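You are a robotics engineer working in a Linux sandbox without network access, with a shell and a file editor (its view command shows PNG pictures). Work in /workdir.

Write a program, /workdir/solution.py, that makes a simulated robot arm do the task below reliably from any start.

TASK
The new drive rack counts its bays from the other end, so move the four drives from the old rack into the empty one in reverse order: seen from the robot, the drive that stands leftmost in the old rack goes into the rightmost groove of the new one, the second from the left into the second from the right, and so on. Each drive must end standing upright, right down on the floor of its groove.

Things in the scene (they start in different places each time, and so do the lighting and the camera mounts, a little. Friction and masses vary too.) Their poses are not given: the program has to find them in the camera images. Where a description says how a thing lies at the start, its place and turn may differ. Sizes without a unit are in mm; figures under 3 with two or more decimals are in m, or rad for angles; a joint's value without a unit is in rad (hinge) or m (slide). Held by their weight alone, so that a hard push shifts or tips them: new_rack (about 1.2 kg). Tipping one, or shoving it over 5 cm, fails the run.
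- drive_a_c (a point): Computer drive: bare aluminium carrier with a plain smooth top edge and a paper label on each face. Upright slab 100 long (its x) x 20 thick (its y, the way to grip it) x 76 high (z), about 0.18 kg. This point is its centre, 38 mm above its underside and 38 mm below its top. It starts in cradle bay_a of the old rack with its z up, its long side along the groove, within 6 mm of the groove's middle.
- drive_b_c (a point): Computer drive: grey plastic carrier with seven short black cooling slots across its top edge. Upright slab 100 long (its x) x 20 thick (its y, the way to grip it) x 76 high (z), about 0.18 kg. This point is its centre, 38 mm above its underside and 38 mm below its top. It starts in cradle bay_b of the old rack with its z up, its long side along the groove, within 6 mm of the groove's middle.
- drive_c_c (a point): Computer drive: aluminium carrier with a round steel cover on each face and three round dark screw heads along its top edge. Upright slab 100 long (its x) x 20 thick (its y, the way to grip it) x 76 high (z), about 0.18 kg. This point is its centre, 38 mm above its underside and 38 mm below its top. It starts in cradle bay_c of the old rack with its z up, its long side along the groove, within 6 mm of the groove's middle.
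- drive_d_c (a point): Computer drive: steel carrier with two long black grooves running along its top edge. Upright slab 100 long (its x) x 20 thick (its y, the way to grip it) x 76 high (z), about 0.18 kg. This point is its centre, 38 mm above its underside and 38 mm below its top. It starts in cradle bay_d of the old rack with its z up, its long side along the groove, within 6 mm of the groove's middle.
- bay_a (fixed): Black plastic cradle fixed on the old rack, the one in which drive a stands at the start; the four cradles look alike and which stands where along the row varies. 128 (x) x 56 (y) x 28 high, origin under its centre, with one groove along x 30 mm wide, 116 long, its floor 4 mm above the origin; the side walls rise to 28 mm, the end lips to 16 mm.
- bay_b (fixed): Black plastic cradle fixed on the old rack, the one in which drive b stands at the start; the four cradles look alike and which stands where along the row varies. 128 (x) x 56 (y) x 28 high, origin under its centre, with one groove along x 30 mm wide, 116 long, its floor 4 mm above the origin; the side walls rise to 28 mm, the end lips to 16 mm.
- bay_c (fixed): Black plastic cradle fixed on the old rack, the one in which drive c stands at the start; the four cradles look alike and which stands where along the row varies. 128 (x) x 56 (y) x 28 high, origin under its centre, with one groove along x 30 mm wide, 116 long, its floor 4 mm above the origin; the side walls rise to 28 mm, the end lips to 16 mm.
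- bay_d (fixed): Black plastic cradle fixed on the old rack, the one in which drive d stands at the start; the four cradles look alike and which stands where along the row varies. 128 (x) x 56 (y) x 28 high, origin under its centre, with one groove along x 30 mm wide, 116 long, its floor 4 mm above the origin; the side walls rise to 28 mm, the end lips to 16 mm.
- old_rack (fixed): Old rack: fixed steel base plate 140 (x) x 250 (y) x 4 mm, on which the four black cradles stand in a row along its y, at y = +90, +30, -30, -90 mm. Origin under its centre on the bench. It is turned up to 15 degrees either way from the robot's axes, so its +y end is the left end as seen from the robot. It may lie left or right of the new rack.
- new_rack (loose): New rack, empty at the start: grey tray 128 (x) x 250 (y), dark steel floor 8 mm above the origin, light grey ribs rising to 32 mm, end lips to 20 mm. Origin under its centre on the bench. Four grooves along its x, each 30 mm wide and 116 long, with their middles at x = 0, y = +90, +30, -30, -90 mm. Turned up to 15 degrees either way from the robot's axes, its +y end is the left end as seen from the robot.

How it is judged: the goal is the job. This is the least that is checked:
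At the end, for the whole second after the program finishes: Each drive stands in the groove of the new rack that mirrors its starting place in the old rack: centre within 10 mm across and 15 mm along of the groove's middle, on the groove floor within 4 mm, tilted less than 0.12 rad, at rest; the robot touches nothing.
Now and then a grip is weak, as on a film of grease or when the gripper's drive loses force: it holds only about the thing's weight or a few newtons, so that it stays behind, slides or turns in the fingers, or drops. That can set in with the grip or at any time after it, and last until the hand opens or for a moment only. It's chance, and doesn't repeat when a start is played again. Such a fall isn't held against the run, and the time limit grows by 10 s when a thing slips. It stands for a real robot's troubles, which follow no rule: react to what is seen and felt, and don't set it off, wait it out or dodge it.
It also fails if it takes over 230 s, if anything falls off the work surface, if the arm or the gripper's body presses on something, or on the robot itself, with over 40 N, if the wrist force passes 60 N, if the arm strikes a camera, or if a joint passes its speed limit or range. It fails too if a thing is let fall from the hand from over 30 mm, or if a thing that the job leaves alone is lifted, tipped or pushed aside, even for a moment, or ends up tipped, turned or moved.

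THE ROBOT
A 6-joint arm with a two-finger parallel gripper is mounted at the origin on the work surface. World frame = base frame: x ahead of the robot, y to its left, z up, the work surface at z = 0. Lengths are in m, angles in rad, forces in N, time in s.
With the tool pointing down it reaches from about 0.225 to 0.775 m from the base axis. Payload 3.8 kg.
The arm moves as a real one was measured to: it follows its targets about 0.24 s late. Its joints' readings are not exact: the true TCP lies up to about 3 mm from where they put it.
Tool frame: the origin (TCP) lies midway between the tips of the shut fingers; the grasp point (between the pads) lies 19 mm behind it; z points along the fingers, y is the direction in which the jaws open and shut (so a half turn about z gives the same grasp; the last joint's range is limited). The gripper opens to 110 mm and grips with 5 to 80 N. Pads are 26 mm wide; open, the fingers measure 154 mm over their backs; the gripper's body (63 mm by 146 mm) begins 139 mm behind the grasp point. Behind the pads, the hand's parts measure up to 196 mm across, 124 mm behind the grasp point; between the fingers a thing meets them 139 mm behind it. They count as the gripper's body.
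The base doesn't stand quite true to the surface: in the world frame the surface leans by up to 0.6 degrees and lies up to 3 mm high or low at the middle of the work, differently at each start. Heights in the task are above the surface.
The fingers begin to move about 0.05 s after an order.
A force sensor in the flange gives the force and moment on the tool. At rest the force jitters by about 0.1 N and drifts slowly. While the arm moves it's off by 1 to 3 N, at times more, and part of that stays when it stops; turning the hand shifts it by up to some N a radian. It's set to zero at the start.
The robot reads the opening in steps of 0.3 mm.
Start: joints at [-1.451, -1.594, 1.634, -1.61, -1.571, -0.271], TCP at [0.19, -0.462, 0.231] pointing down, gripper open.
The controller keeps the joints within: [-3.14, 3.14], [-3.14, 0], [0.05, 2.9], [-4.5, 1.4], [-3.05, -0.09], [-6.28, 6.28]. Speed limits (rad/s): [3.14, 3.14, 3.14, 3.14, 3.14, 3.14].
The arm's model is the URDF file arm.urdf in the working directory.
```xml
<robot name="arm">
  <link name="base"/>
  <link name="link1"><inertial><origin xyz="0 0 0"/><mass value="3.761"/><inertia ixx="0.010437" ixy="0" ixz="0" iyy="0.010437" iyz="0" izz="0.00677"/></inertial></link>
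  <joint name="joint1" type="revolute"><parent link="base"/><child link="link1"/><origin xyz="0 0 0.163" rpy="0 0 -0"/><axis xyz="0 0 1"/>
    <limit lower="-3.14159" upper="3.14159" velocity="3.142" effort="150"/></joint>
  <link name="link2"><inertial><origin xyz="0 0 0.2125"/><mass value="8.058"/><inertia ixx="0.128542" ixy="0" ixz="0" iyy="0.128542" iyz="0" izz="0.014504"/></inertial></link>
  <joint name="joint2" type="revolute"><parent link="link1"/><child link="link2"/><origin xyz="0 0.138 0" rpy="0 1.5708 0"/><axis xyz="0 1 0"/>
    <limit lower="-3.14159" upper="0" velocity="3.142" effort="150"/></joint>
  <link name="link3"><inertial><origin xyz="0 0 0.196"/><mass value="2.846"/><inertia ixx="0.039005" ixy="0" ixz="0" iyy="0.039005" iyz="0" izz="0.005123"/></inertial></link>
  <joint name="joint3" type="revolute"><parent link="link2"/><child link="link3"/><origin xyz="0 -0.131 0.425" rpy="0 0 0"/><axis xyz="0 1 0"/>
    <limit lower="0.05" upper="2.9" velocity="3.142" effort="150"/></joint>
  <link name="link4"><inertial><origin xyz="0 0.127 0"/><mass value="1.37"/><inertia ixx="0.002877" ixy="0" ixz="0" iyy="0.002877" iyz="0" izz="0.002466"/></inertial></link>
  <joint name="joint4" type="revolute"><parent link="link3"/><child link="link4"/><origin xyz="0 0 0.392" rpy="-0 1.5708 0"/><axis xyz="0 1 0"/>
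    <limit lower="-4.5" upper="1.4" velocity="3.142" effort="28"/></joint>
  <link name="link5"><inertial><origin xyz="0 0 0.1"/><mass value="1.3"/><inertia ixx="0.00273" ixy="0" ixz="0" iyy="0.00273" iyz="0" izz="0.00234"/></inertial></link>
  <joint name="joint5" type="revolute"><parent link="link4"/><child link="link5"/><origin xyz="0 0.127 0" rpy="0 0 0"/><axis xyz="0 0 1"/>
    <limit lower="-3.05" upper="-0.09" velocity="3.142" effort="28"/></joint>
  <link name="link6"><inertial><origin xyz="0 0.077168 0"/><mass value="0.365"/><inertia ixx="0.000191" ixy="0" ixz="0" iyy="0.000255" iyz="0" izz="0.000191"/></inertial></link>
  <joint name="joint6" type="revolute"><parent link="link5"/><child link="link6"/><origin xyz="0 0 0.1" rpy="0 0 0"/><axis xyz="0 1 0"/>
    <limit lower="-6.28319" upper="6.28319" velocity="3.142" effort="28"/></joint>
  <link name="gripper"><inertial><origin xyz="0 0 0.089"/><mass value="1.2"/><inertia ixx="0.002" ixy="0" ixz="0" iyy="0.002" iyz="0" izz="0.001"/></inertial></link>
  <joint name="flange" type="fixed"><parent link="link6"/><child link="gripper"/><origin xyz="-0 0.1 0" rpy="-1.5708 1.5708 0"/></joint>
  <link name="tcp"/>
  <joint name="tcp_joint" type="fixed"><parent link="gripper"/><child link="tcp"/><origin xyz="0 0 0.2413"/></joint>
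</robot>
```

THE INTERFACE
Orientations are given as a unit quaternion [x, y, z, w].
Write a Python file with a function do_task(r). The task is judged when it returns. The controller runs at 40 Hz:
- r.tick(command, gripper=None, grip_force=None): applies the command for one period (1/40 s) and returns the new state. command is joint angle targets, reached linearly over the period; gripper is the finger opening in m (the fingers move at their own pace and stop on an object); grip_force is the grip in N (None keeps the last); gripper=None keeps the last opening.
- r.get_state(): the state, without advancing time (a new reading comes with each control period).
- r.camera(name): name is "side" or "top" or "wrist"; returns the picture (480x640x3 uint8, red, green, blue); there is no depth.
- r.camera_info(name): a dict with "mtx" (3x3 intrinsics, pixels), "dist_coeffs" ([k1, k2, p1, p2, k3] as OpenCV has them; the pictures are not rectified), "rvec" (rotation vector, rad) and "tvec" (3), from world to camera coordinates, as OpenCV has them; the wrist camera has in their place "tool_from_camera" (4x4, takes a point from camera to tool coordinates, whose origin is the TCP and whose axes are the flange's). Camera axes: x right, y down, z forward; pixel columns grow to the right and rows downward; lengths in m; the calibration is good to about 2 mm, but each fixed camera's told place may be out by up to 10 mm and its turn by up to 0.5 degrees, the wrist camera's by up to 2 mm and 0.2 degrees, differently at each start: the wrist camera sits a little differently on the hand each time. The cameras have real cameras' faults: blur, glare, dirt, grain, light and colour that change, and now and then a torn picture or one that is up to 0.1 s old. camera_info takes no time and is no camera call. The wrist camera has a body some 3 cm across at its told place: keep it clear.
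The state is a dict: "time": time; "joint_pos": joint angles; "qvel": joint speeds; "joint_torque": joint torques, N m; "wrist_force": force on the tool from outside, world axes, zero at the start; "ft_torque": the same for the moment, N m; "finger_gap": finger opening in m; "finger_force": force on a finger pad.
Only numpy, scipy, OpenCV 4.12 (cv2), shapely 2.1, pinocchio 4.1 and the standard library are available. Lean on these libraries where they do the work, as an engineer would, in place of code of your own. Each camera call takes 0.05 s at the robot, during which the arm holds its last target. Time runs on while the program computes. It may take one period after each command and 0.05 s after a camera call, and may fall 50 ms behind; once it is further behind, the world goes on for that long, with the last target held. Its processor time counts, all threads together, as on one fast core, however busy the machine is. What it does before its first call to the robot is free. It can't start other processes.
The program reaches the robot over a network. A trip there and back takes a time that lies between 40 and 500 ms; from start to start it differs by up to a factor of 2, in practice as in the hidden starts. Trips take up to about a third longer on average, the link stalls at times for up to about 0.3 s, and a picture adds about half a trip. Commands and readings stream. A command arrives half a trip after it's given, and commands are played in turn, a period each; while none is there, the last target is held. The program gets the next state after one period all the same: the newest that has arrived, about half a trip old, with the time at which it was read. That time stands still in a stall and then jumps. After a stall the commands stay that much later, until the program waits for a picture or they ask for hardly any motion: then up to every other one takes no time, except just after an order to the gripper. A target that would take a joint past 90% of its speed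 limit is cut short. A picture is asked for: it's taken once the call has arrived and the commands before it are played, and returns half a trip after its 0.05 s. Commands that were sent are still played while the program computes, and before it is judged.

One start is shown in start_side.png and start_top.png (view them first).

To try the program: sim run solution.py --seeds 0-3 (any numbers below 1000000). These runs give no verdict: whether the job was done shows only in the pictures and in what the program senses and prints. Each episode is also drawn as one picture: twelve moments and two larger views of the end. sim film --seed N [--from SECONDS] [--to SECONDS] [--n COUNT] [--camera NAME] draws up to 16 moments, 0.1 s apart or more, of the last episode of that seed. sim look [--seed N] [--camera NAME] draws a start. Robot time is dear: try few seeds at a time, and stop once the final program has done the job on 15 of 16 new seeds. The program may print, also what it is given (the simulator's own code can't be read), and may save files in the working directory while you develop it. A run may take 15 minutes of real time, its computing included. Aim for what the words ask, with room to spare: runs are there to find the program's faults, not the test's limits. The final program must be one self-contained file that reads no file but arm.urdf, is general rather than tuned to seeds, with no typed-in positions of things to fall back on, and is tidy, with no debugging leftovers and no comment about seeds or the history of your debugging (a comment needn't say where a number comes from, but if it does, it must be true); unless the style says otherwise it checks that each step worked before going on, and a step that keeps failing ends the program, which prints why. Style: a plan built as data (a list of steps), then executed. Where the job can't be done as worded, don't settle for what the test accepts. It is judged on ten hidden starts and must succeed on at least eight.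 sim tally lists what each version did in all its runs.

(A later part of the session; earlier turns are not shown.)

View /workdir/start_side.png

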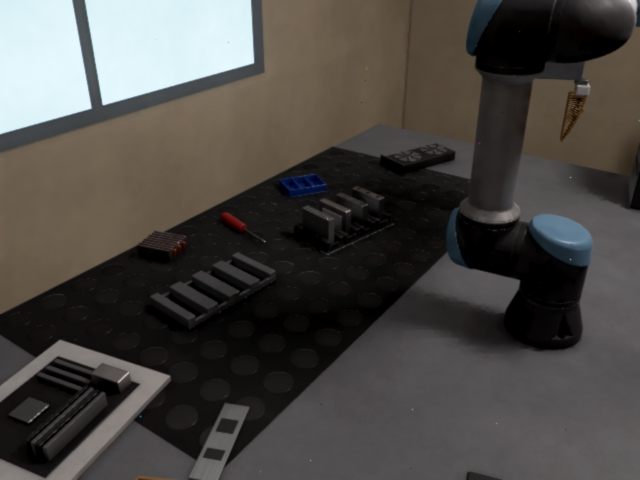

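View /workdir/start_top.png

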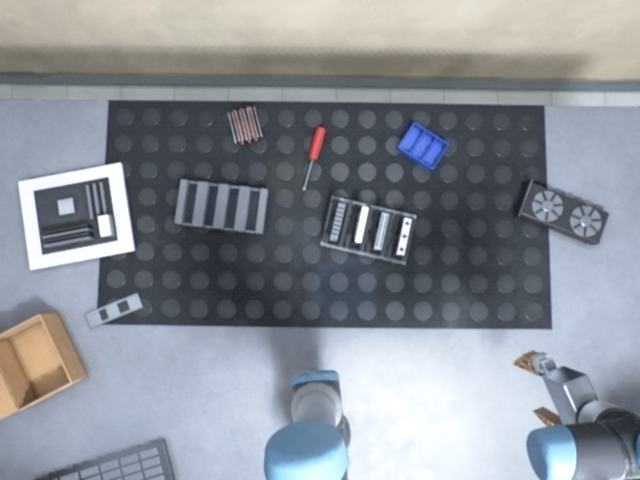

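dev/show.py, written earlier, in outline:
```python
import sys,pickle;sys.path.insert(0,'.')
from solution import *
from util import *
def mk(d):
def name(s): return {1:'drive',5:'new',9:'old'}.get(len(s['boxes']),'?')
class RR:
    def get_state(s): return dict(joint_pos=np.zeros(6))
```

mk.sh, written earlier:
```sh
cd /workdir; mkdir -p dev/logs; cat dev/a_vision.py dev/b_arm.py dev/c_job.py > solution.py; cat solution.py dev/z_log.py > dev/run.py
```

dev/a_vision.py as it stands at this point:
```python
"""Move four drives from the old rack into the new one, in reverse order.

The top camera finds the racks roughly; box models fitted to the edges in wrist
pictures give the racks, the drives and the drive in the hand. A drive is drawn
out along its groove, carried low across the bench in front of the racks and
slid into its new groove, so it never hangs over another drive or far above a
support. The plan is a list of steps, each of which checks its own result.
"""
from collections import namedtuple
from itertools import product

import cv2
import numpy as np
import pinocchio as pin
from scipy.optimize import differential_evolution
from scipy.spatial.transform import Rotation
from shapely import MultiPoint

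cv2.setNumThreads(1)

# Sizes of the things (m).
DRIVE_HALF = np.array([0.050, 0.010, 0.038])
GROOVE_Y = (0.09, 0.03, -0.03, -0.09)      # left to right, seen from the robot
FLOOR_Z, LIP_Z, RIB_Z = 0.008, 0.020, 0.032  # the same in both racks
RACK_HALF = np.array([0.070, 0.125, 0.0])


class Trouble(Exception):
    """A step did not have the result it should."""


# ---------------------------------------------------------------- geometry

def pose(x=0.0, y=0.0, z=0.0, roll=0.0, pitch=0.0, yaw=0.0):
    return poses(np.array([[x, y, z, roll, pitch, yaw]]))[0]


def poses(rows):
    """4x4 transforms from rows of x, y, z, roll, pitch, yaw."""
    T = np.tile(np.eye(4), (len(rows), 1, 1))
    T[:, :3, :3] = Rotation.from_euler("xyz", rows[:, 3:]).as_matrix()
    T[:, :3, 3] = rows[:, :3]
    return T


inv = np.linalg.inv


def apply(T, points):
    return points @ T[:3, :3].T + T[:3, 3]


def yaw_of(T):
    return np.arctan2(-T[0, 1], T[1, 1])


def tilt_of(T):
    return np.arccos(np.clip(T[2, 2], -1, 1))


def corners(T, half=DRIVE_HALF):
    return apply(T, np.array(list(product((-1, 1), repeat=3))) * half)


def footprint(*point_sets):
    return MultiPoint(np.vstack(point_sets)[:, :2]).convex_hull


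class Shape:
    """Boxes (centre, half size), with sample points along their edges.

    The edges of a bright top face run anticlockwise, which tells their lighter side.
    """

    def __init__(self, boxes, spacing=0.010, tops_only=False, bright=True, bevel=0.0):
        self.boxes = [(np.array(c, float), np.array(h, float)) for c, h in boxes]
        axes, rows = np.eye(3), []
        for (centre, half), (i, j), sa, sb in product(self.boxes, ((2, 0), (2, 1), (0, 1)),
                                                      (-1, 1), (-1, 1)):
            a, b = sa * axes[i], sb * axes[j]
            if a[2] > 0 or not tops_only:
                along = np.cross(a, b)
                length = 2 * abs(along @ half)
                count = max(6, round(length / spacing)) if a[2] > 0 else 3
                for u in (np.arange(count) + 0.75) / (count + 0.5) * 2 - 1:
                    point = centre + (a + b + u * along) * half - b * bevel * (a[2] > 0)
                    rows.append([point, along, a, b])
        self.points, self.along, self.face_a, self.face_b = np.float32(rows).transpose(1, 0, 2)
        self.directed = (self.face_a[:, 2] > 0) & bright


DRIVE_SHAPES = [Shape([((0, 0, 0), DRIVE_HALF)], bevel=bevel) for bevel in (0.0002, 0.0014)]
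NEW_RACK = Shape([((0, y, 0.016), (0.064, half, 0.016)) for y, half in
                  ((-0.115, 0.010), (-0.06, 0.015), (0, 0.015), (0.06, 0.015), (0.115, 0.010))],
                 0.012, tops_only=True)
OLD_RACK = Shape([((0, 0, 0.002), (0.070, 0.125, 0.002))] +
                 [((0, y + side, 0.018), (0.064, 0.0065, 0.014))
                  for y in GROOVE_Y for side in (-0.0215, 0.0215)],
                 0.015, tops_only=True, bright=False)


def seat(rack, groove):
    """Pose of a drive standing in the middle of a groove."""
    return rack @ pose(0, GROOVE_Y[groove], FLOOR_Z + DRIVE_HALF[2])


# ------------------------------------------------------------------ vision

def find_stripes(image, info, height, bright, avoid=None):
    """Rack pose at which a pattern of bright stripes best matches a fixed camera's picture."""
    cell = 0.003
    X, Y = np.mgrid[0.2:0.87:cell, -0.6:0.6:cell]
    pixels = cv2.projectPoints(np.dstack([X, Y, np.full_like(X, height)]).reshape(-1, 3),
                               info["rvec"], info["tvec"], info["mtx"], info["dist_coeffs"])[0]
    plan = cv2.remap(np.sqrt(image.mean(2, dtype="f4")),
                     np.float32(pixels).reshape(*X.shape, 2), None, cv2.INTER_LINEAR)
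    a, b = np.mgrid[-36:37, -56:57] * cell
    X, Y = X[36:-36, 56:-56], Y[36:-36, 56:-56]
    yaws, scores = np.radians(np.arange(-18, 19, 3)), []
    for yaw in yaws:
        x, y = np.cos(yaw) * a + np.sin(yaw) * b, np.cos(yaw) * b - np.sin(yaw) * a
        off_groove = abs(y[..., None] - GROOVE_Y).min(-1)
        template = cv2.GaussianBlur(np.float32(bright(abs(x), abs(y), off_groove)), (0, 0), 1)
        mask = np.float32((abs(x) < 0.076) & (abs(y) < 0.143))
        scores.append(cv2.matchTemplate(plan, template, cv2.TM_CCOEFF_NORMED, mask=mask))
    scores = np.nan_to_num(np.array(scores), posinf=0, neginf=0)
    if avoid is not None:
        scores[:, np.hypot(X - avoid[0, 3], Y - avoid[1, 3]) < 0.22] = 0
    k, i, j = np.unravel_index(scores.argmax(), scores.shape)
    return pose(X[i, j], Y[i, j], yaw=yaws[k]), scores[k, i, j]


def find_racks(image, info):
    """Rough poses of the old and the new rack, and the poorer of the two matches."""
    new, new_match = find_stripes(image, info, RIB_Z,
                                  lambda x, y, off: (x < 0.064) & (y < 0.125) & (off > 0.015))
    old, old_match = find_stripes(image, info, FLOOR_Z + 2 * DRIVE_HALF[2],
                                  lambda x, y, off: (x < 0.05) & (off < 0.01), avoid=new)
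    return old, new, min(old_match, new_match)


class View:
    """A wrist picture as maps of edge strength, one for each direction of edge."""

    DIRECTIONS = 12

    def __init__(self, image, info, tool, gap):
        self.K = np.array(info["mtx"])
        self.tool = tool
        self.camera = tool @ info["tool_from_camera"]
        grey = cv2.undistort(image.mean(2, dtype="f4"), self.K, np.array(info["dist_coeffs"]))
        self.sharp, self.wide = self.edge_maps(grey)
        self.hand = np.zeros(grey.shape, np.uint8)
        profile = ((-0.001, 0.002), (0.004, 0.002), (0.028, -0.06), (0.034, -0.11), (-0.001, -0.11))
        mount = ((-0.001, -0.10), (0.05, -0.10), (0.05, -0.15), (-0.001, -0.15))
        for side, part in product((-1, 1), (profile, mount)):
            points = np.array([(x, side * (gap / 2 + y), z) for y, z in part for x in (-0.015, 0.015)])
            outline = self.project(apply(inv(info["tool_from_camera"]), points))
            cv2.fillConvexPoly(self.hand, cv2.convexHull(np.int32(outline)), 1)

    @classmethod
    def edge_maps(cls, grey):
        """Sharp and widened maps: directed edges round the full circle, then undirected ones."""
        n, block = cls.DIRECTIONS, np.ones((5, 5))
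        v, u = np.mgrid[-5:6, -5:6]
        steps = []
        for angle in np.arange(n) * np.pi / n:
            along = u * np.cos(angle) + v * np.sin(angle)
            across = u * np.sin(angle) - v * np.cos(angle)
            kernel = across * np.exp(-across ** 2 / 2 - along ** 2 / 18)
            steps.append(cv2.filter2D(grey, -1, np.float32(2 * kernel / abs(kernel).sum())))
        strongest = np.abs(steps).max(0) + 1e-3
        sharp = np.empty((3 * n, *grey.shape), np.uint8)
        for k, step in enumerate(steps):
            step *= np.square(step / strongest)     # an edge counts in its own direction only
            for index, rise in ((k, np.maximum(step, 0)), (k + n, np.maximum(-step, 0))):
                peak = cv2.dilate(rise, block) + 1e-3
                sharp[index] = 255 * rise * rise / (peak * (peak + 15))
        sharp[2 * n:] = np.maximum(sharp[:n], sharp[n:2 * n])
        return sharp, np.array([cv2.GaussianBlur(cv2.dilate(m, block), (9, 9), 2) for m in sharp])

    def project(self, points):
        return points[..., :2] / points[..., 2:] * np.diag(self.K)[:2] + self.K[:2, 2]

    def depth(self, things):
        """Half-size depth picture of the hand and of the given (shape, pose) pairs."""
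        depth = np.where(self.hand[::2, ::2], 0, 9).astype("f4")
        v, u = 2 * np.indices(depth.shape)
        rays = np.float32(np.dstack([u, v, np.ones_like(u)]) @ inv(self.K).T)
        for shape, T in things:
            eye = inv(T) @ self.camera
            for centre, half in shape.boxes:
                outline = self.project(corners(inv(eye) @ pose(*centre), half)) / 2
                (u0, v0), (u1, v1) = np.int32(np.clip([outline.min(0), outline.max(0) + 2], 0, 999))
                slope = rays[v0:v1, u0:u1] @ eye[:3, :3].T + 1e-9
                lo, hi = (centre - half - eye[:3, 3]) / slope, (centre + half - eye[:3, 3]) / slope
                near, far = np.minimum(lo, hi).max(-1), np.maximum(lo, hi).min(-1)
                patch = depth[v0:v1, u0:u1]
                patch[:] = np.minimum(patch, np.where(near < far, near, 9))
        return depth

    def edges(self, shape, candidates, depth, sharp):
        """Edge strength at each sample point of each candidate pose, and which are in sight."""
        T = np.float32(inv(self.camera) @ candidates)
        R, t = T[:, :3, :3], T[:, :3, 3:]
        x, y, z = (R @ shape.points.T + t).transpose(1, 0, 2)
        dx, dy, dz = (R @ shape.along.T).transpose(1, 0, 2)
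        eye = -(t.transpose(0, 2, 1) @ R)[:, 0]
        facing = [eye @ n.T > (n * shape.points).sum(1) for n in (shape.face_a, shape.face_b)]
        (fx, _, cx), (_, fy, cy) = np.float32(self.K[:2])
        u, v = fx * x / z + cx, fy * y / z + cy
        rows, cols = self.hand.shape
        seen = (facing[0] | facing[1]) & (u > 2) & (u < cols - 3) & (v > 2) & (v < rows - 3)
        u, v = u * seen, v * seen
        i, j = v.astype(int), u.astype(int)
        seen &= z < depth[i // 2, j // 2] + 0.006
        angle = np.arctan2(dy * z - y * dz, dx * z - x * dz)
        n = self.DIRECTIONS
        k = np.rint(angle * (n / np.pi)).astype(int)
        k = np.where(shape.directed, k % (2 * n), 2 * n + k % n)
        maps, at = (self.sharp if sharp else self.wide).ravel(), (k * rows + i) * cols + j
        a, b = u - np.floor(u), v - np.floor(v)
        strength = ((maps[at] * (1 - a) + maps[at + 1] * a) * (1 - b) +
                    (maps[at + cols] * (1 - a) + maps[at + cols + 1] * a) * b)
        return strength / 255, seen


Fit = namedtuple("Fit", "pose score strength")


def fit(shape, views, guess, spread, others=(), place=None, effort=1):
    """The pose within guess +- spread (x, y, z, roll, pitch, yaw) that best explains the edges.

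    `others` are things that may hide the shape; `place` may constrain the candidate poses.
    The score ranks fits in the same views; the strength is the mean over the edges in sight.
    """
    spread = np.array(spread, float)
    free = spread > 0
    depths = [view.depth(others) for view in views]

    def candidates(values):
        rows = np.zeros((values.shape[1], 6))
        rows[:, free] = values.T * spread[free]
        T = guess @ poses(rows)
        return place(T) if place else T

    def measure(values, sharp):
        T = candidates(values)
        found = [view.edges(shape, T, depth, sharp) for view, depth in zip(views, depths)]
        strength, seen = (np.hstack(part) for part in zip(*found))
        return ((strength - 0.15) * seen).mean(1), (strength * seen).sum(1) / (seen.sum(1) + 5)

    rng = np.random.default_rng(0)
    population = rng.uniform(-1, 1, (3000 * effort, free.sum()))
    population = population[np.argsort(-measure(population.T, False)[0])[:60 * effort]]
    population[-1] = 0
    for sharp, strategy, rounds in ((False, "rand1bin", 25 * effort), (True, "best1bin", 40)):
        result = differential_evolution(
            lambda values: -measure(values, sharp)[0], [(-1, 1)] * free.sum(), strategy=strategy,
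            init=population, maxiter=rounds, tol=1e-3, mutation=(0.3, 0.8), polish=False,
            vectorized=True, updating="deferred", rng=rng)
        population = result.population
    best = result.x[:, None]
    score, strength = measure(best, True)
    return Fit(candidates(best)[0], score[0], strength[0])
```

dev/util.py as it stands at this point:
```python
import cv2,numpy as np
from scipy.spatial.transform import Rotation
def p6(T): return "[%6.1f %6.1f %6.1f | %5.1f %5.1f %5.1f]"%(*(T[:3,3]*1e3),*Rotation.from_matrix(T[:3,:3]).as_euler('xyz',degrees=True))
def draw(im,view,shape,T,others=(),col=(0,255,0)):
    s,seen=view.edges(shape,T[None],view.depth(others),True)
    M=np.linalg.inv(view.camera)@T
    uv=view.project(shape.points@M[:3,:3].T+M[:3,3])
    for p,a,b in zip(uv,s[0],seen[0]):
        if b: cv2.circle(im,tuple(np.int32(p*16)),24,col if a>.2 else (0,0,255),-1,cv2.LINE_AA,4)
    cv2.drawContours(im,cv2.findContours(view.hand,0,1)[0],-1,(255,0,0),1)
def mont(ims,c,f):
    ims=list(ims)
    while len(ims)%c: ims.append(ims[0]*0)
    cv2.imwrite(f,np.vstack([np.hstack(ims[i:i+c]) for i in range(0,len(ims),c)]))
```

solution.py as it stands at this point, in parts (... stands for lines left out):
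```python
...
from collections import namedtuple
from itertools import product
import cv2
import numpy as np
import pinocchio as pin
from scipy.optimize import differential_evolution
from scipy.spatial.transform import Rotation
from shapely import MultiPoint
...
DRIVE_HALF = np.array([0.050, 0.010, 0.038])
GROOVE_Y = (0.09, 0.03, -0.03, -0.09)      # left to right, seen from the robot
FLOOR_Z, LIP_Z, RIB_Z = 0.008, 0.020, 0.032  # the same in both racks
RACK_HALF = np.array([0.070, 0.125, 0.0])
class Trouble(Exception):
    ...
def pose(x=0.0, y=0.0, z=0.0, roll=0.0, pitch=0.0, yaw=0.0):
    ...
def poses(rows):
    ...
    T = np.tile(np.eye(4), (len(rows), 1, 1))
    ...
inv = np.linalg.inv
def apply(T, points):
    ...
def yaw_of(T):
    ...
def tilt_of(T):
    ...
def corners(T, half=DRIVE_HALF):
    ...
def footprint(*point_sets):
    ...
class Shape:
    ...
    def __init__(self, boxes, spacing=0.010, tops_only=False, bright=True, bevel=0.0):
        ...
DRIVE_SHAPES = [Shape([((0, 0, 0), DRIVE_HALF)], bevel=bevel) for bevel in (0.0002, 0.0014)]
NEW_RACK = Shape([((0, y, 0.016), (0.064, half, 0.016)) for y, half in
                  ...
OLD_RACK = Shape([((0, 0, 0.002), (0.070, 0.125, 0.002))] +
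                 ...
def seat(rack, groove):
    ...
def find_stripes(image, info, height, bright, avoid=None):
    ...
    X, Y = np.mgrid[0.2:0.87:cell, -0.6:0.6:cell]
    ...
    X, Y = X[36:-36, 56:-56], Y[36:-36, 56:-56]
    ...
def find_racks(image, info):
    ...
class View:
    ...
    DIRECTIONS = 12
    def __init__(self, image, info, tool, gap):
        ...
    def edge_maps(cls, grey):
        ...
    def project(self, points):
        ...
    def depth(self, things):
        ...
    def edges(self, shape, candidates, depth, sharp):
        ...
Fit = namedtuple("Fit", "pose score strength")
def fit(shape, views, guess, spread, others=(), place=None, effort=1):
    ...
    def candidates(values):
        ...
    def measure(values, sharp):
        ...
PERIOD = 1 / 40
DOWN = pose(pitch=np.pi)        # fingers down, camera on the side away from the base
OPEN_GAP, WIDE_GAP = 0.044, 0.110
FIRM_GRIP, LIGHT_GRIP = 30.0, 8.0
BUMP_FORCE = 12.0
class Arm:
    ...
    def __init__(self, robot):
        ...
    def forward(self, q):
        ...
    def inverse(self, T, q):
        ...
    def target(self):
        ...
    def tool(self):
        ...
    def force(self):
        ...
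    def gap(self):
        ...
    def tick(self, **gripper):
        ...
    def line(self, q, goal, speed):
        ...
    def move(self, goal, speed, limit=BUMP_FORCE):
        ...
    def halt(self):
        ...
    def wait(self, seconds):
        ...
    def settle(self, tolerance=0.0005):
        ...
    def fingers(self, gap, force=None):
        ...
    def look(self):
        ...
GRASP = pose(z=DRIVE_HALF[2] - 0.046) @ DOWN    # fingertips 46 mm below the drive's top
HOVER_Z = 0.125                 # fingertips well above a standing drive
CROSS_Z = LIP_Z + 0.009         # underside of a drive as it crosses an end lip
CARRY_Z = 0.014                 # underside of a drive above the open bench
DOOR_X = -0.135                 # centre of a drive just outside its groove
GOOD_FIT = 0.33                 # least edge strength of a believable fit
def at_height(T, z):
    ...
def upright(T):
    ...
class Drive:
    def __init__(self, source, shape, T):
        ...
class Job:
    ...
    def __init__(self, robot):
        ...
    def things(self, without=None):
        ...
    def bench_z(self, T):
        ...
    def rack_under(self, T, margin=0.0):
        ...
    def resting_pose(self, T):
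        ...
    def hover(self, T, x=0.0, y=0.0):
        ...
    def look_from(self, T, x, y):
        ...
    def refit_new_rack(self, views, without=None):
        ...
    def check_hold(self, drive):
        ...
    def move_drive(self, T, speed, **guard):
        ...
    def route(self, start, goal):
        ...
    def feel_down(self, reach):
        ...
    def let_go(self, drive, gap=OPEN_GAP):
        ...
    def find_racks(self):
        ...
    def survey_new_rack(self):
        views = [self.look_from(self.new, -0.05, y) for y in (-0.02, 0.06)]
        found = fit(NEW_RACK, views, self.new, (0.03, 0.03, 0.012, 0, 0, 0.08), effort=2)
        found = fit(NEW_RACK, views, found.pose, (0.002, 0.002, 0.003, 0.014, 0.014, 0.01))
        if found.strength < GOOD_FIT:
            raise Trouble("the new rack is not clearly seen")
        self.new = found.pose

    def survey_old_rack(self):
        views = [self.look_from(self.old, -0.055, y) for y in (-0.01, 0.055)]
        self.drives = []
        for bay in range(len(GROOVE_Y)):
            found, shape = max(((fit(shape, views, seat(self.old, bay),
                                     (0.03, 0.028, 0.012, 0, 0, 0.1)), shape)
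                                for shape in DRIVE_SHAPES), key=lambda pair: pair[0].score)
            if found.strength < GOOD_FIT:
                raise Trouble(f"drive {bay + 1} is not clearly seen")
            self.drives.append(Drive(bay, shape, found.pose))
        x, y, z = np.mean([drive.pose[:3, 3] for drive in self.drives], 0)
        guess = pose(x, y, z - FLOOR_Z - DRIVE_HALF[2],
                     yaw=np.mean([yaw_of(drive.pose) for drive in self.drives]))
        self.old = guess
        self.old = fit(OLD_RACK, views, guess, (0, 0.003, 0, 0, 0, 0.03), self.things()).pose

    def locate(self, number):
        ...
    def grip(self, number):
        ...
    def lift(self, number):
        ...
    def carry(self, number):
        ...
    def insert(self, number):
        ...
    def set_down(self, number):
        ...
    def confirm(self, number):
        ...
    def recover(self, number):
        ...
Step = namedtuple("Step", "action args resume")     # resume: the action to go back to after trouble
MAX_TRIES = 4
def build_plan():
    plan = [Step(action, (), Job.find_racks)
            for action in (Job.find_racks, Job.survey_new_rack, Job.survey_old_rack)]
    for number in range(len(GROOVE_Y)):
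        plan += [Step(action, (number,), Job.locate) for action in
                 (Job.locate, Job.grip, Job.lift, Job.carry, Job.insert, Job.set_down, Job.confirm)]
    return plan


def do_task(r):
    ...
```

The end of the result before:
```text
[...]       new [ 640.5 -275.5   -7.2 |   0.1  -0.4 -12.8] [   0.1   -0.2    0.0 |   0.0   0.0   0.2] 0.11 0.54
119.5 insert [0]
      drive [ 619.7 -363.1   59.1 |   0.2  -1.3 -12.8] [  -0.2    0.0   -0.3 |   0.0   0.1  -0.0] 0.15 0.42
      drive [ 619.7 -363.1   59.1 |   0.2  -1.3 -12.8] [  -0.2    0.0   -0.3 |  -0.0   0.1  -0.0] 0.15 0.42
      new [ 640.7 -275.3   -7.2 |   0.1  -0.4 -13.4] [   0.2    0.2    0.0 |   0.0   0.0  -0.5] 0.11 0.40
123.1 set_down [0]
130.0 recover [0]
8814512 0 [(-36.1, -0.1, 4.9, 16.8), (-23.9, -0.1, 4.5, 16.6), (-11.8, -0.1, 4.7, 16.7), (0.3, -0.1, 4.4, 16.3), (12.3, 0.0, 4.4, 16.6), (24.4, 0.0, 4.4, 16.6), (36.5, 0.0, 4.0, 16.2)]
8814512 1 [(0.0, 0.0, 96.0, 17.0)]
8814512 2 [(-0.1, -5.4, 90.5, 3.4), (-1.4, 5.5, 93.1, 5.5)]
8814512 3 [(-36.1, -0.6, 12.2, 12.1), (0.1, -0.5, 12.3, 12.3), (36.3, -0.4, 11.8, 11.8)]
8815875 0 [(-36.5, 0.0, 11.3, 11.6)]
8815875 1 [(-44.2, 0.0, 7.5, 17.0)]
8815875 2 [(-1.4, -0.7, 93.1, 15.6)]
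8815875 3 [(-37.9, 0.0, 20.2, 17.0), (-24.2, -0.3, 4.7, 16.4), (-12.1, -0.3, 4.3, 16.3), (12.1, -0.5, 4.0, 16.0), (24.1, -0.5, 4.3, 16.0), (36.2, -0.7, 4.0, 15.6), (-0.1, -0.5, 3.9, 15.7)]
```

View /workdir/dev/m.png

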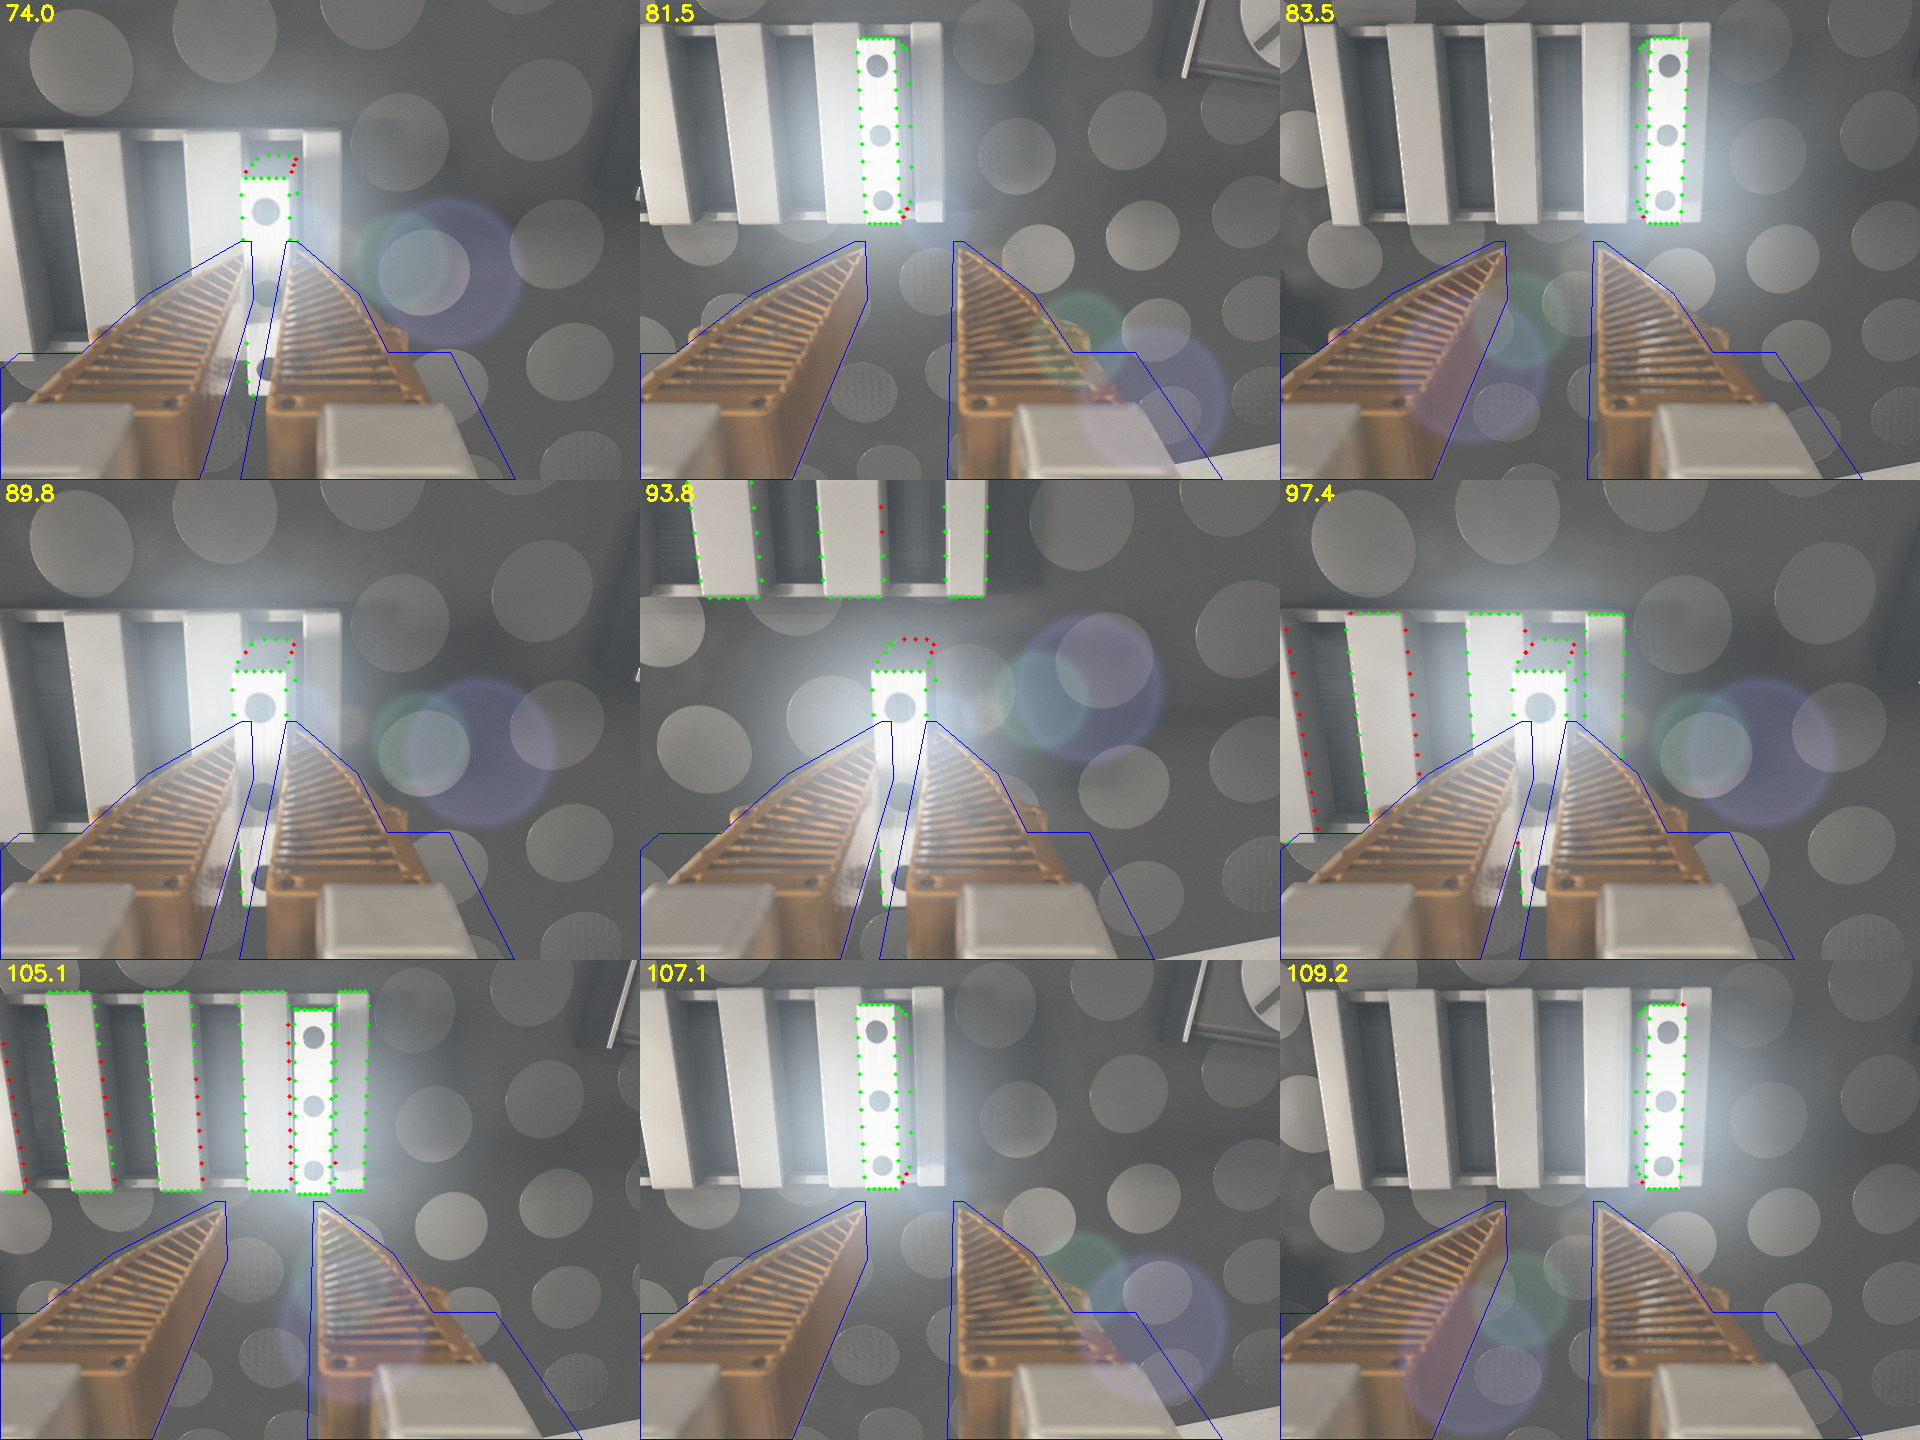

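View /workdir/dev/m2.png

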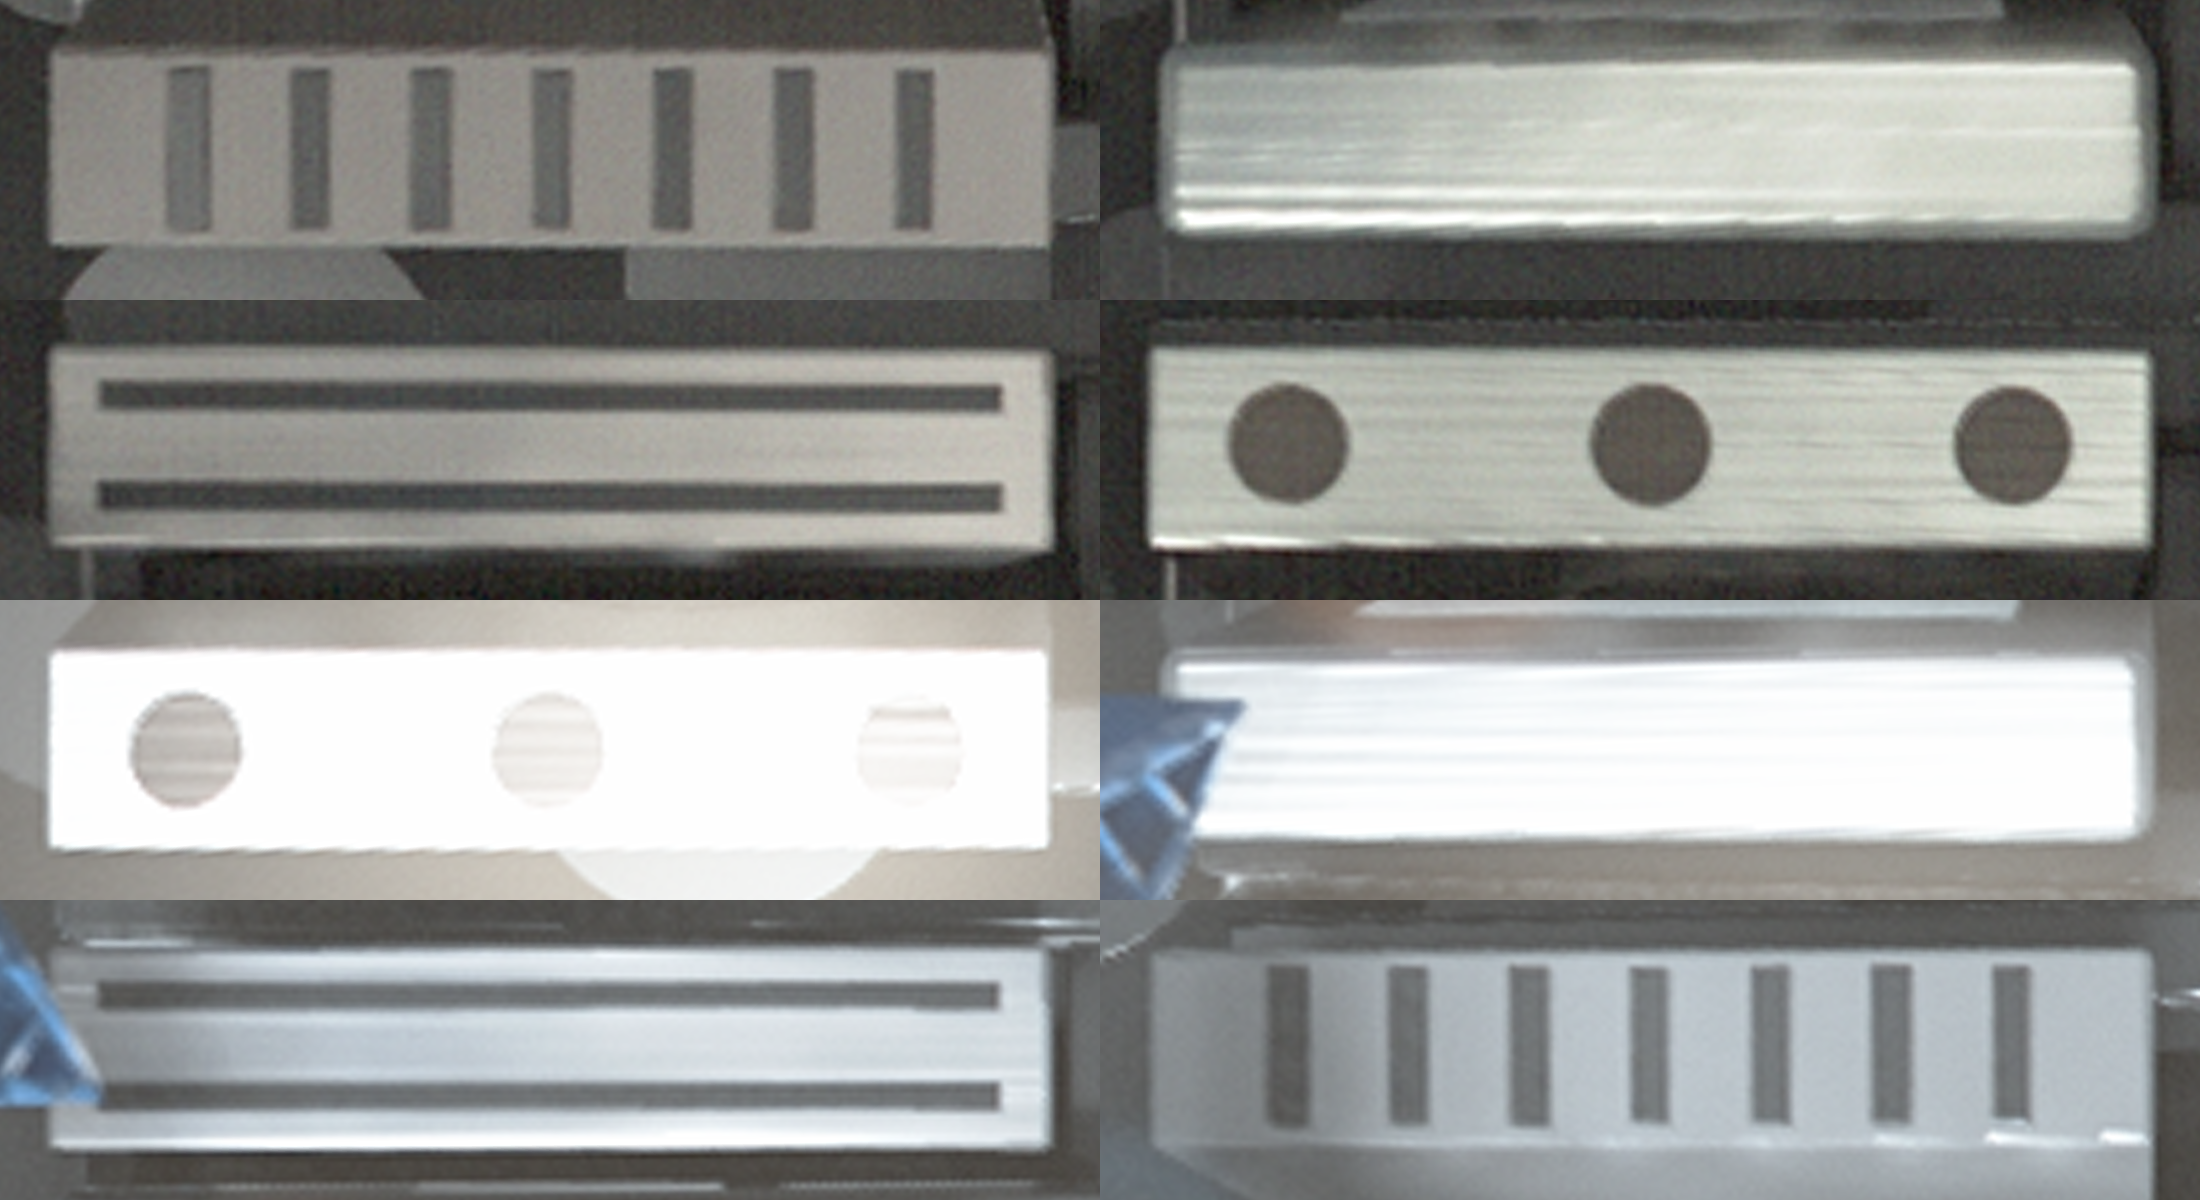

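```bash
cd /workdir; python3 - <<'E'
s=open('dev/a_vision.py').read()
a=s.index('class Shape:');b=s.index('def seat(')
s=s[:a]+'''class Shape:
    """Boxes (centre, half size), with sample points along their edges and top markings.

    Edges on a bright top are directed: seen from above, the lighter side is on their left.
    """

    def __init__(self, boxes, marks=(), spacing=0.010, tops_only=False, bright=True, bevel=0.0):
        self.solids = [corners(pose(*centre), np.array(half)) for centre, half in boxes]
        axes = np.eye(3)
        rows = [[(x, y, DRIVE_HALF[2]), (dx, dy, 0), axes[2], axes[2]] for x, y, dx, dy in marks]
        for (centre, half), (i, j), sa, sb in product(boxes, ((2, 0), (2, 1), (0, 1)), SIGNS, SIGNS):
            a, b = sa * axes[i], sb * axes[j]
            on_top, along = a[2] > 0, np.cross(a, b)
            if on_top or not tops_only:
                count = max(6, round(2 * abs(along @ half) / spacing)) if on_top else 3
                for u in (np.arange(count) + 0.75) / (count + 0.5) * 2 - 1:
                    rows.append([centre + (a + b + u * along) * half - b * bevel * on_top, along, a, b])
        self.points, self.along, self.face_a, self.face_b = np.float32(rows).transpose(1, 0, 2)
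        self.directed = (self.face_a[:, 2] > 0) & bright


def drive_shape(marks=(), bevel=0.0002):
    return Shape([((0, 0, 0), DRIVE_HALF)], marks, bevel=bevel)


DRIVE_SHAPES = {
    "a": drive_shape(bevel=0.0014),
    "b": drive_shape([(0.012 * slot + 0.002 * s, y, 0, -s)
                      for slot in range(-3, 4) for s in SIGNS for y in (-0.004, 0.004)]),
    "c": drive_shape([(x + 0.006 * np.cos(t), 0.006 * np.sin(t), np.sin(t), -np.cos(t))
                      for x in (-0.036, 0, 0.036) for t in np.arange(8) * np.pi / 4]),
    "d": drive_shape([(x, y + 0.0015 * s, s, 0) for x in np.linspace(-0.04, 0.04, 6)
                      for y in (-0.005, 0.005) for s in SIGNS] +
                     [(0.045 * s, y, 0, -s) for y in (-0.005, 0.005) for s in SIGNS]),
}
NEW_RACK = Shape([((0, y, 0.016), (0.064, half, 0.016)) for y, half in
                  ((-0.115, 0.010), (-0.06, 0.015), (0, 0.015), (0.06, 0.015), (0.115, 0.010))],
                 spacing=0.012, tops_only=True)
OLD_RACK = Shape([((0, 0, 0.002), (0.070, 0.125, 0.002))] +
                 [((0, y + 0.0215 * s, 0.018), (0.064, 0.0065, 0.014)) for y in GROOVE_Y for s in SIGNS],
                 spacing=0.015, tops_only=True, bright=False)


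'''+s[b:]
s=s.replace("RACK_HALF = np.array([0.070, 0.125, 0.0])\n","RACK_HALF = np.array([0.070, 0.125, 0.0])\nSIGNS = (-1, 1)\n").replace("product((-1, 1), repeat=3)","product(SIGNS, repeat=3)")
s=s.replace("from scipy.optimize import differential_evolution\n","from scipy.optimize import differential_evolution, linear_sum_assignment\nfrom scipy.spatial import ConvexHull\n")
a=s.index('        self.hand = np.zeros');b=s.index('    @classmethod')
s=s[:a]+'''        v, u = np.mgrid[:grey.shape[0]:2, :grey.shape[1]:2] + 0.5
        self.rays = np.float32(np.dstack([u, v, np.ones_like(u)]) @ inv(self.K).T)
        self.hand = np.full(u.shape, np.inf, "f4")
        for side, outline in product(SIGNS, self.HAND):
            self.draw(self.hand, apply(tool, np.array(
                [(0.014 * s, side * (gap / 2 + y), z) for y, z in outline for s in SIGNS])))

'''+s[b:]
s=s.replace("    DIRECTIONS = 12\n",'''    DIRECTIONS = 12
    HAND = (((0, 0.002), (0.004, 0.002), (0.028, -0.06), (0.034, -0.11), (0, -0.11)),  # finger
            ((0, -0.11), (0.05, -0.11), (0.05, -0.15), (0, -0.15)))                    # its mount
''')
a=s.index('    def depth(');b=s.index('    def edges(')
s=s[:a]+'''    def draw(self, depth, solid):
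        """Add a convex solid, given by its corners, to a half-size depth picture."""
        solid = apply(inv(self.camera), solid)
        outline = self.project(solid) / 2
        (u0, v0), (u1, v1) = np.int32(np.clip([outline.min(0), outline.max(0) + 2], 0, 999))
        patch = depth[v0:v1, u0:u1]
        planes = np.float32(np.unique(ConvexHull(solid).equations.round(7), axis=0))
        slope = planes[:, :3] @ self.rays[v0:v1, u0:u1].reshape(-1, 3).T + 1e-12
        reach = -planes[:, 3:] / slope
        near, far = np.where(slope < 0, reach, 0).max(0), np.where(slope > 0, reach, np.inf).min(0)
        patch[:] = np.minimum(patch, np.where(near < far, near, np.inf).reshape(patch.shape))

    def depth(self, things):
        """Depth picture of the hand and of the given (shape, pose) pairs."""
        depth = self.hand.copy()
        for shape, T in things:
            for solid in shape.solids:
                self.draw(depth, apply(T, solid))
        return depth

'''+s[b:]
s=s.replace("facing = [eye @ n.T > (n * shape.points).sum(1) for n in (shape.face_a, shape.face_b)]","facing = [eye @ normal.T > (normal * shape.points).sum(1) + 0.015     # not seen edge-on\n                  for normal in (shape.face_a, shape.face_b)]")
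s=s.replace("rows, cols = self.hand.shape","rows, cols = self.sharp.shape[1:]").replace("+ 0.006\n        angle","+ 0.008\n        angle")
open('dev/a_vision.py','w').write(s)
u=open('dev/util.py').read().replace("cv2.findContours(view.hand,0,1)","cv2.findContours(np.uint8(view.hand<9).repeat(2,0).repeat(2,1),0,1)");open('dev/util.py','w').write(u)
E
sh dev/mk.sh
cat > dev/t3.py <<'E'
from show import *
import time
for n,k0 in (('8814512','b'),('8815875','c')):
    L=load(n);cnt=0
    for f in L['fits']:
        if name(f['shape'])!='drive': continue
        st=L['steps'][f['step']]
        V=[View(L['im'][k][2],L['info']['wrist'],T,g) for k,T,g in f['views']]
        if st[0]=='survey_old_rack':
            cnt+=1
            if cnt%2: print([(k,'%.2f %.2f z%.1f'%(*F[1:],F.pose[2,3]*1e3)) for k,s in DRIVE_SHAPES.items() for F in [fit(s,V,f['guess'],f['spread'])]])
            continue
        oth=[({'drive':DRIVE_SHAPES['a'],'new':NEW_RACK,'old':OLD_RACK}[name(a)],b) for a,b in f['others']]
        t=time.time();F=fit(DRIVE_SHAPES[k0],V,f['guess'],f['spread'],oth)
        print('%5.1f %-8s'%(st[3],st[0]),p6(inv(f['guess'])@F.pose),'%.2f %.2f'%F[1:],'%.2f'%(time.time()-t))
E
OMP_NUM_THREADS=1 python3 dev/t3.py
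```

```text
[('a', '0.15 0.34 z51.1'), ('b', '0.36 0.57 z44.2'), ('c', '0.17 0.34 z43.7'), ('d', '0.15 0.32 z43.7')]
[('a', '0.25 0.50 z43.1'), ('b', '0.09 0.26 z37.7'), ('c', '0.09 0.26 z34.0'), ('d', '0.09 0.26 z37.4')]
[('a', '0.19 0.42 z50.6'), ('b', '0.15 0.34 z43.6'), ('c', '0.21 0.41 z43.7'), ('d', '0.39 0.64 z43.4')]
[('a', '0.23 0.43 z49.9'), ('b', '0.19 0.36 z42.9'), ('c', '0.39 0.61 z43.0'), ('d', '0.19 0.37 z43.0')]
 19.6 lift     [  -0.5    0.4    0.2 |   0.0   0.5   0.0] 0.22 0.45 0.05
 19.6 lift     [  -0.5    0.4    0.2 |  -0.0   0.5   0.0] 0.22 0.45 0.06
 21.7 carry    [  -0.1   -0.4   -0.5 |   0.0   0.0   0.6] 0.17 0.37 0.05
 21.7 carry    [  -0.1   -0.4   -0.5 |   0.0   0.0   0.6] 0.17 0.37 0.06
 28.6 insert   [   0.4   -0.2    1.7 |  -0.0   0.3   0.2] 0.17 0.38 0.05
 28.6 insert   [   0.4   -0.2    1.7 |  -0.0   0.3   0.2] 0.17 0.38 0.06
 36.8 confirm  [  -0.1    0.4    2.1 |  -0.0   0.6  -0.2] 0.40 0.66 0.05
 39.8 locate   [  -2.2   -0.1    1.9 |   0.0   0.0   0.2] 0.29 0.48 0.08
 39.8 locate   [  -4.2    1.2    0.7 |   1.9   3.3   0.1] 0.29 0.48 0.11
 48.2 lift     [  -0.0    0.3    0.1 |   0.0   0.3   0.2] 0.15 0.34 0.06
 48.2 lift     [  -0.1   -0.0   -0.2 |   0.0   0.2   0.6] 0.16 0.37 0.06
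 53.1 locate   [  -9.1    2.8  -10.7 |   0.0   0.0   0.9] 0.25 0.44 0.08
 53.1 locate   [ -10.1    2.7  -11.0 |   0.0   1.6   0.8] 0.27 0.46 0.09
 62.1 lift     [   0.6   -0.1    0.3 |   0.0  -0.6   0.6] 0.18 0.40 0.05
 62.1 lift     [   0.6   -0.1    0.2 |   0.0  -0.6   0.6] 0.18 0.40 0.05
 64.2 carry    [   0.1    0.1   -0.4 |  -0.0  -0.1  -0.1] 0.16 0.36 0.05
 64.2 carry    [   0.1    0.1   -0.4 |   0.0  -0.2  -0.1] 0.16 0.36 0.06
 74.5 locate   [   1.1    0.4    3.1 |   0.0   0.0  -0.3] 0.38 0.59 0.09
 74.5 locate   [   0.5    0.4    2.8 |  -0.0   0.9  -0.3] 0.38 0.60 0.10
 83.9 lift     [   0.1    0.0   -0.3 |   0.0  -0.3   0.5] 0.16 0.36 0.06
 83.9 lift     [   0.1    0.0   -0.4 |  -0.0  -0.3   0.5] 0.16 0.36 0.06
 91.2 locate   [   1.1    0.2    3.0 |   0.0   0.0  -0.3] 0.37 0.58 0.08
 91.2 locate   [   0.4    0.1    2.7 |  -0.1   1.2  -0.3] 0.39 0.60 0.11
100.6 lift     [   0.0    0.1   -0.7 |   0.0  -0.3   0.0] 0.15 0.35 0.05
100.6 lift     [   0.1    0.0   -0.5 |   0.0  -0.3   0.5] 0.16 0.36 0.06
107.9 locate   [   1.4    0.2    3.6 |   0.0   0.0  -0.2] 0.37 0.58 0.08
107.9 locate   [   0.6    0.2    3.1 |   0.1   1.3  -0.2] 0.38 0.59 0.10
117.3 lift     [   0.2   -0.0   -0.7 |  -0.0  -0.0   0.4] 0.15 0.35 0.05
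117.3 lift     [   0.2   -0.0   -0.7 |  -0.0  -0.0   0.4] 0.15 0.35 0.06
[('a', '0.18 0.37 z51.2'), ('b', '0.15 0.32 z43.4'), ('c', '0.26 0.47 z43.2'), ('d', '0.15 0.32 z43.5')]
[('a', '0.18 0.44 z42.4'), ('b', '0.07 0.24 z35.8'), ('c', '0.10 0.27 z35.9'), ('d', '0.08 0.26 z35.7')]
[('a', '0.17 0.39 z50.1'), ('b', '0.15 0.33 z42.3'), ('c', '0.20 0.40 z42.3'), ('d', '0.35 0.61 z42.5')]
[('a', '0.14 0.33 z49.1'), ('b', '0.37 0.58 z42.2'), ('c', '0.17 0.35 z42.1'), ('d', '0.15 0.32 z42.1')]
 16.2 lift     [  -0.7   -1.6   -0.0 |   0.0   0.2  -0.0] 0.26 0.52 0.05
 16.2 lift     [  -0.7   -1.6   -0.1 |   0.0   0.2  -0.0] 0.26 0.52 0.06
 18.3 carry    [   0.1   -0.0    0.2 |   0.0  -0.1   0.1] 0.20 0.43 0.05
 18.3 carry    [   0.1   -0.0    0.2 |   0.0  -0.1   0.1] 0.20 0.43 0.06
 26.7 insert   [  -0.5    0.1   -0.6 |   0.0   0.0  -0.1] 0.21 0.44 0.05
 26.7 insert   [  -0.5    0.1   -0.6 |   0.0   0.0  -0.1] 0.21 0.44 0.06
 35.0 confirm  [   1.1   -0.6    2.0 |   0.0  -0.8  -0.4] 0.34 0.58 0.05
 38.1 locate   [  -2.4   -0.1    0.1 |   0.0   0.0   0.0] 0.29 0.49 0.08
 38.1 locate   [  -2.9    0.0    0.2 |   0.2   0.9   0.1] 0.30 0.50 0.10
 46.3 lift     [   0.2   -1.7    1.1 |   0.0  -0.6   0.1] 0.20 0.43 0.06
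 46.3 lift     [   0.2   -1.7    1.1 |  -0.0  -0.6   0.1] 0.20 0.43 0.06
 48.5 carry    [   0.7   -0.2    1.6 |  -0.0  -0.5  -0.0] 0.19 0.42 0.05
 48.5 carry    [   0.7   -0.2    1.5 |  -0.0  -0.5  -0.0] 0.19 0.42 0.06
 52.5 insert   [  -0.1   -0.0   -0.0 |  -0.0   0.0  -0.1] 0.20 0.43 0.05
 52.5 insert   [  -0.1   -0.0   -0.0 |  -0.0   0.0  -0.1] 0.20 0.43 0.06
 60.7 confirm  [   0.8   -0.5    3.1 |  -0.0  -1.1  -0.6] 0.34 0.58 0.05
 63.7 locate   [  -2.4   -0.2   -0.2 |   0.0   0.0  -0.1] 0.29 0.48 0.08
 63.7 locate   [  -2.8   -0.1   -0.3 |   0.1   0.7  -0.1] 0.29 0.49 0.09
 71.9 lift     [   2.8   -4.0   -3.0 |   0.0   1.5   0.2] 0.06 0.23 0.06
 71.9 lift     [   0.2   -1.6  -19.4 |   0.0   0.7  -0.1] 0.20 0.42 0.06
 78.6 locate   [   0.8   -0.6    0.2 |   0.0   0.0   0.0] 0.32 0.52 0.07
 78.6 locate   [   0.5   -0.5    0.3 |   0.2   0.6   0.1] 0.33 0.53 0.09
 87.7 lift     [   0.2   -1.5    1.1 |   0.0  -0.5  -0.2] 0.20 0.43 0.06
 87.7 lift     [   0.2   -1.6    1.0 |  -0.0  -0.5   0.0] 0.20 0.44 0.06
 89.8 carry    [   0.0    0.0    0.0 |  -0.0  -0.0   0.0] 0.20 0.43 0.06
 89.8 carry    [   0.0    0.0    0.0 |  -0.0  -0.0   0.0] 0.20 0.43 0.07
 93.9 insert   [  -0.0   -0.0   -0.0 |   0.0   0.0  -0.0] 0.20 0.43 0.06
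 93.9 insert   [  -0.0   -0.2   -0.1 |  -0.0   0.0   0.2] 0.20 0.43 0.06
102.1 confirm  [   1.2   -0.6    2.8 |   0.0  -1.8  -0.5] 0.34 0.58 0.05
105.1 locate   [  -2.4   -0.1    0.0 |   0.0   0.0  -0.0] 0.29 0.49 0.08
105.1 locate   [  -2.9   -0.1    0.0 |   0.1   0.8   0.1] 0.30 0.50 0.10
113.3 lift     [   0.5   -1.7    1.5 |  -0.0  -1.0   0.1] 0.21 0.44 0.05
113.3 lift     [   0.5   -1.7    1.5 |  -0.0  -1.0   0.0] 0.21 0.44 0.06
115.4 carry    [   0.3   -0.1    0.9 |   0.0  -0.1   0.1] 0.19 0.42 0.06
115.4 carry    [   0.2   -0.1    0.9 |   0.0  -0.1   0.1] 0.19 0.42 0.06
119.5 insert   [  -0.1    0.1    0.4 |  -0.0   0.1  -0.4] 0.19 0.41 0.07
119.5 insert   [  -0.1   -0.1    0.4 |  -0.0   0.1  -0.1] 0.20 0.44 0.06
132.3 locate   [  -1.4   -0.3    0.1 |   0.0   0.0  -0.2] 0.32 0.52 0.08
132.3 locate   [  -1.7   -0.2    0.1 |   0.1   0.5  -0.1] 0.32 0.52 0.11
141.6 lift     [   0.5   -1.7    1.3 |   0.0  -0.9   0.0] 0.20 0.43 0.06
141.6 lift     [   0.5   -1.7    1.2 |   0.0  -0.9   0.0] 0.20 0.43 0.06
143.7 carry    [   0.3   -0.1    0.9 |   0.0  -0.1   0.0] 0.19 0.41 0.06
143.7 carry    [   0.3   -0.1    0.9 |   0.0  -0.2   0.0] 0.19 0.41 0.07
147.7 insert   [  -0.3    0.2   -0.3 |   0.0  -0.1  -0.3] 0.19 0.41 0.06
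147.7 insert   [  -0.2   -0.1    0.2 |   0.0  -0.0  -0.1] 0.20 0.43 0.06
155.8 confirm  [   0.5   -0.5    2.3 |   0.0  -0.9  -0.6] 0.34 0.58 0.06
```

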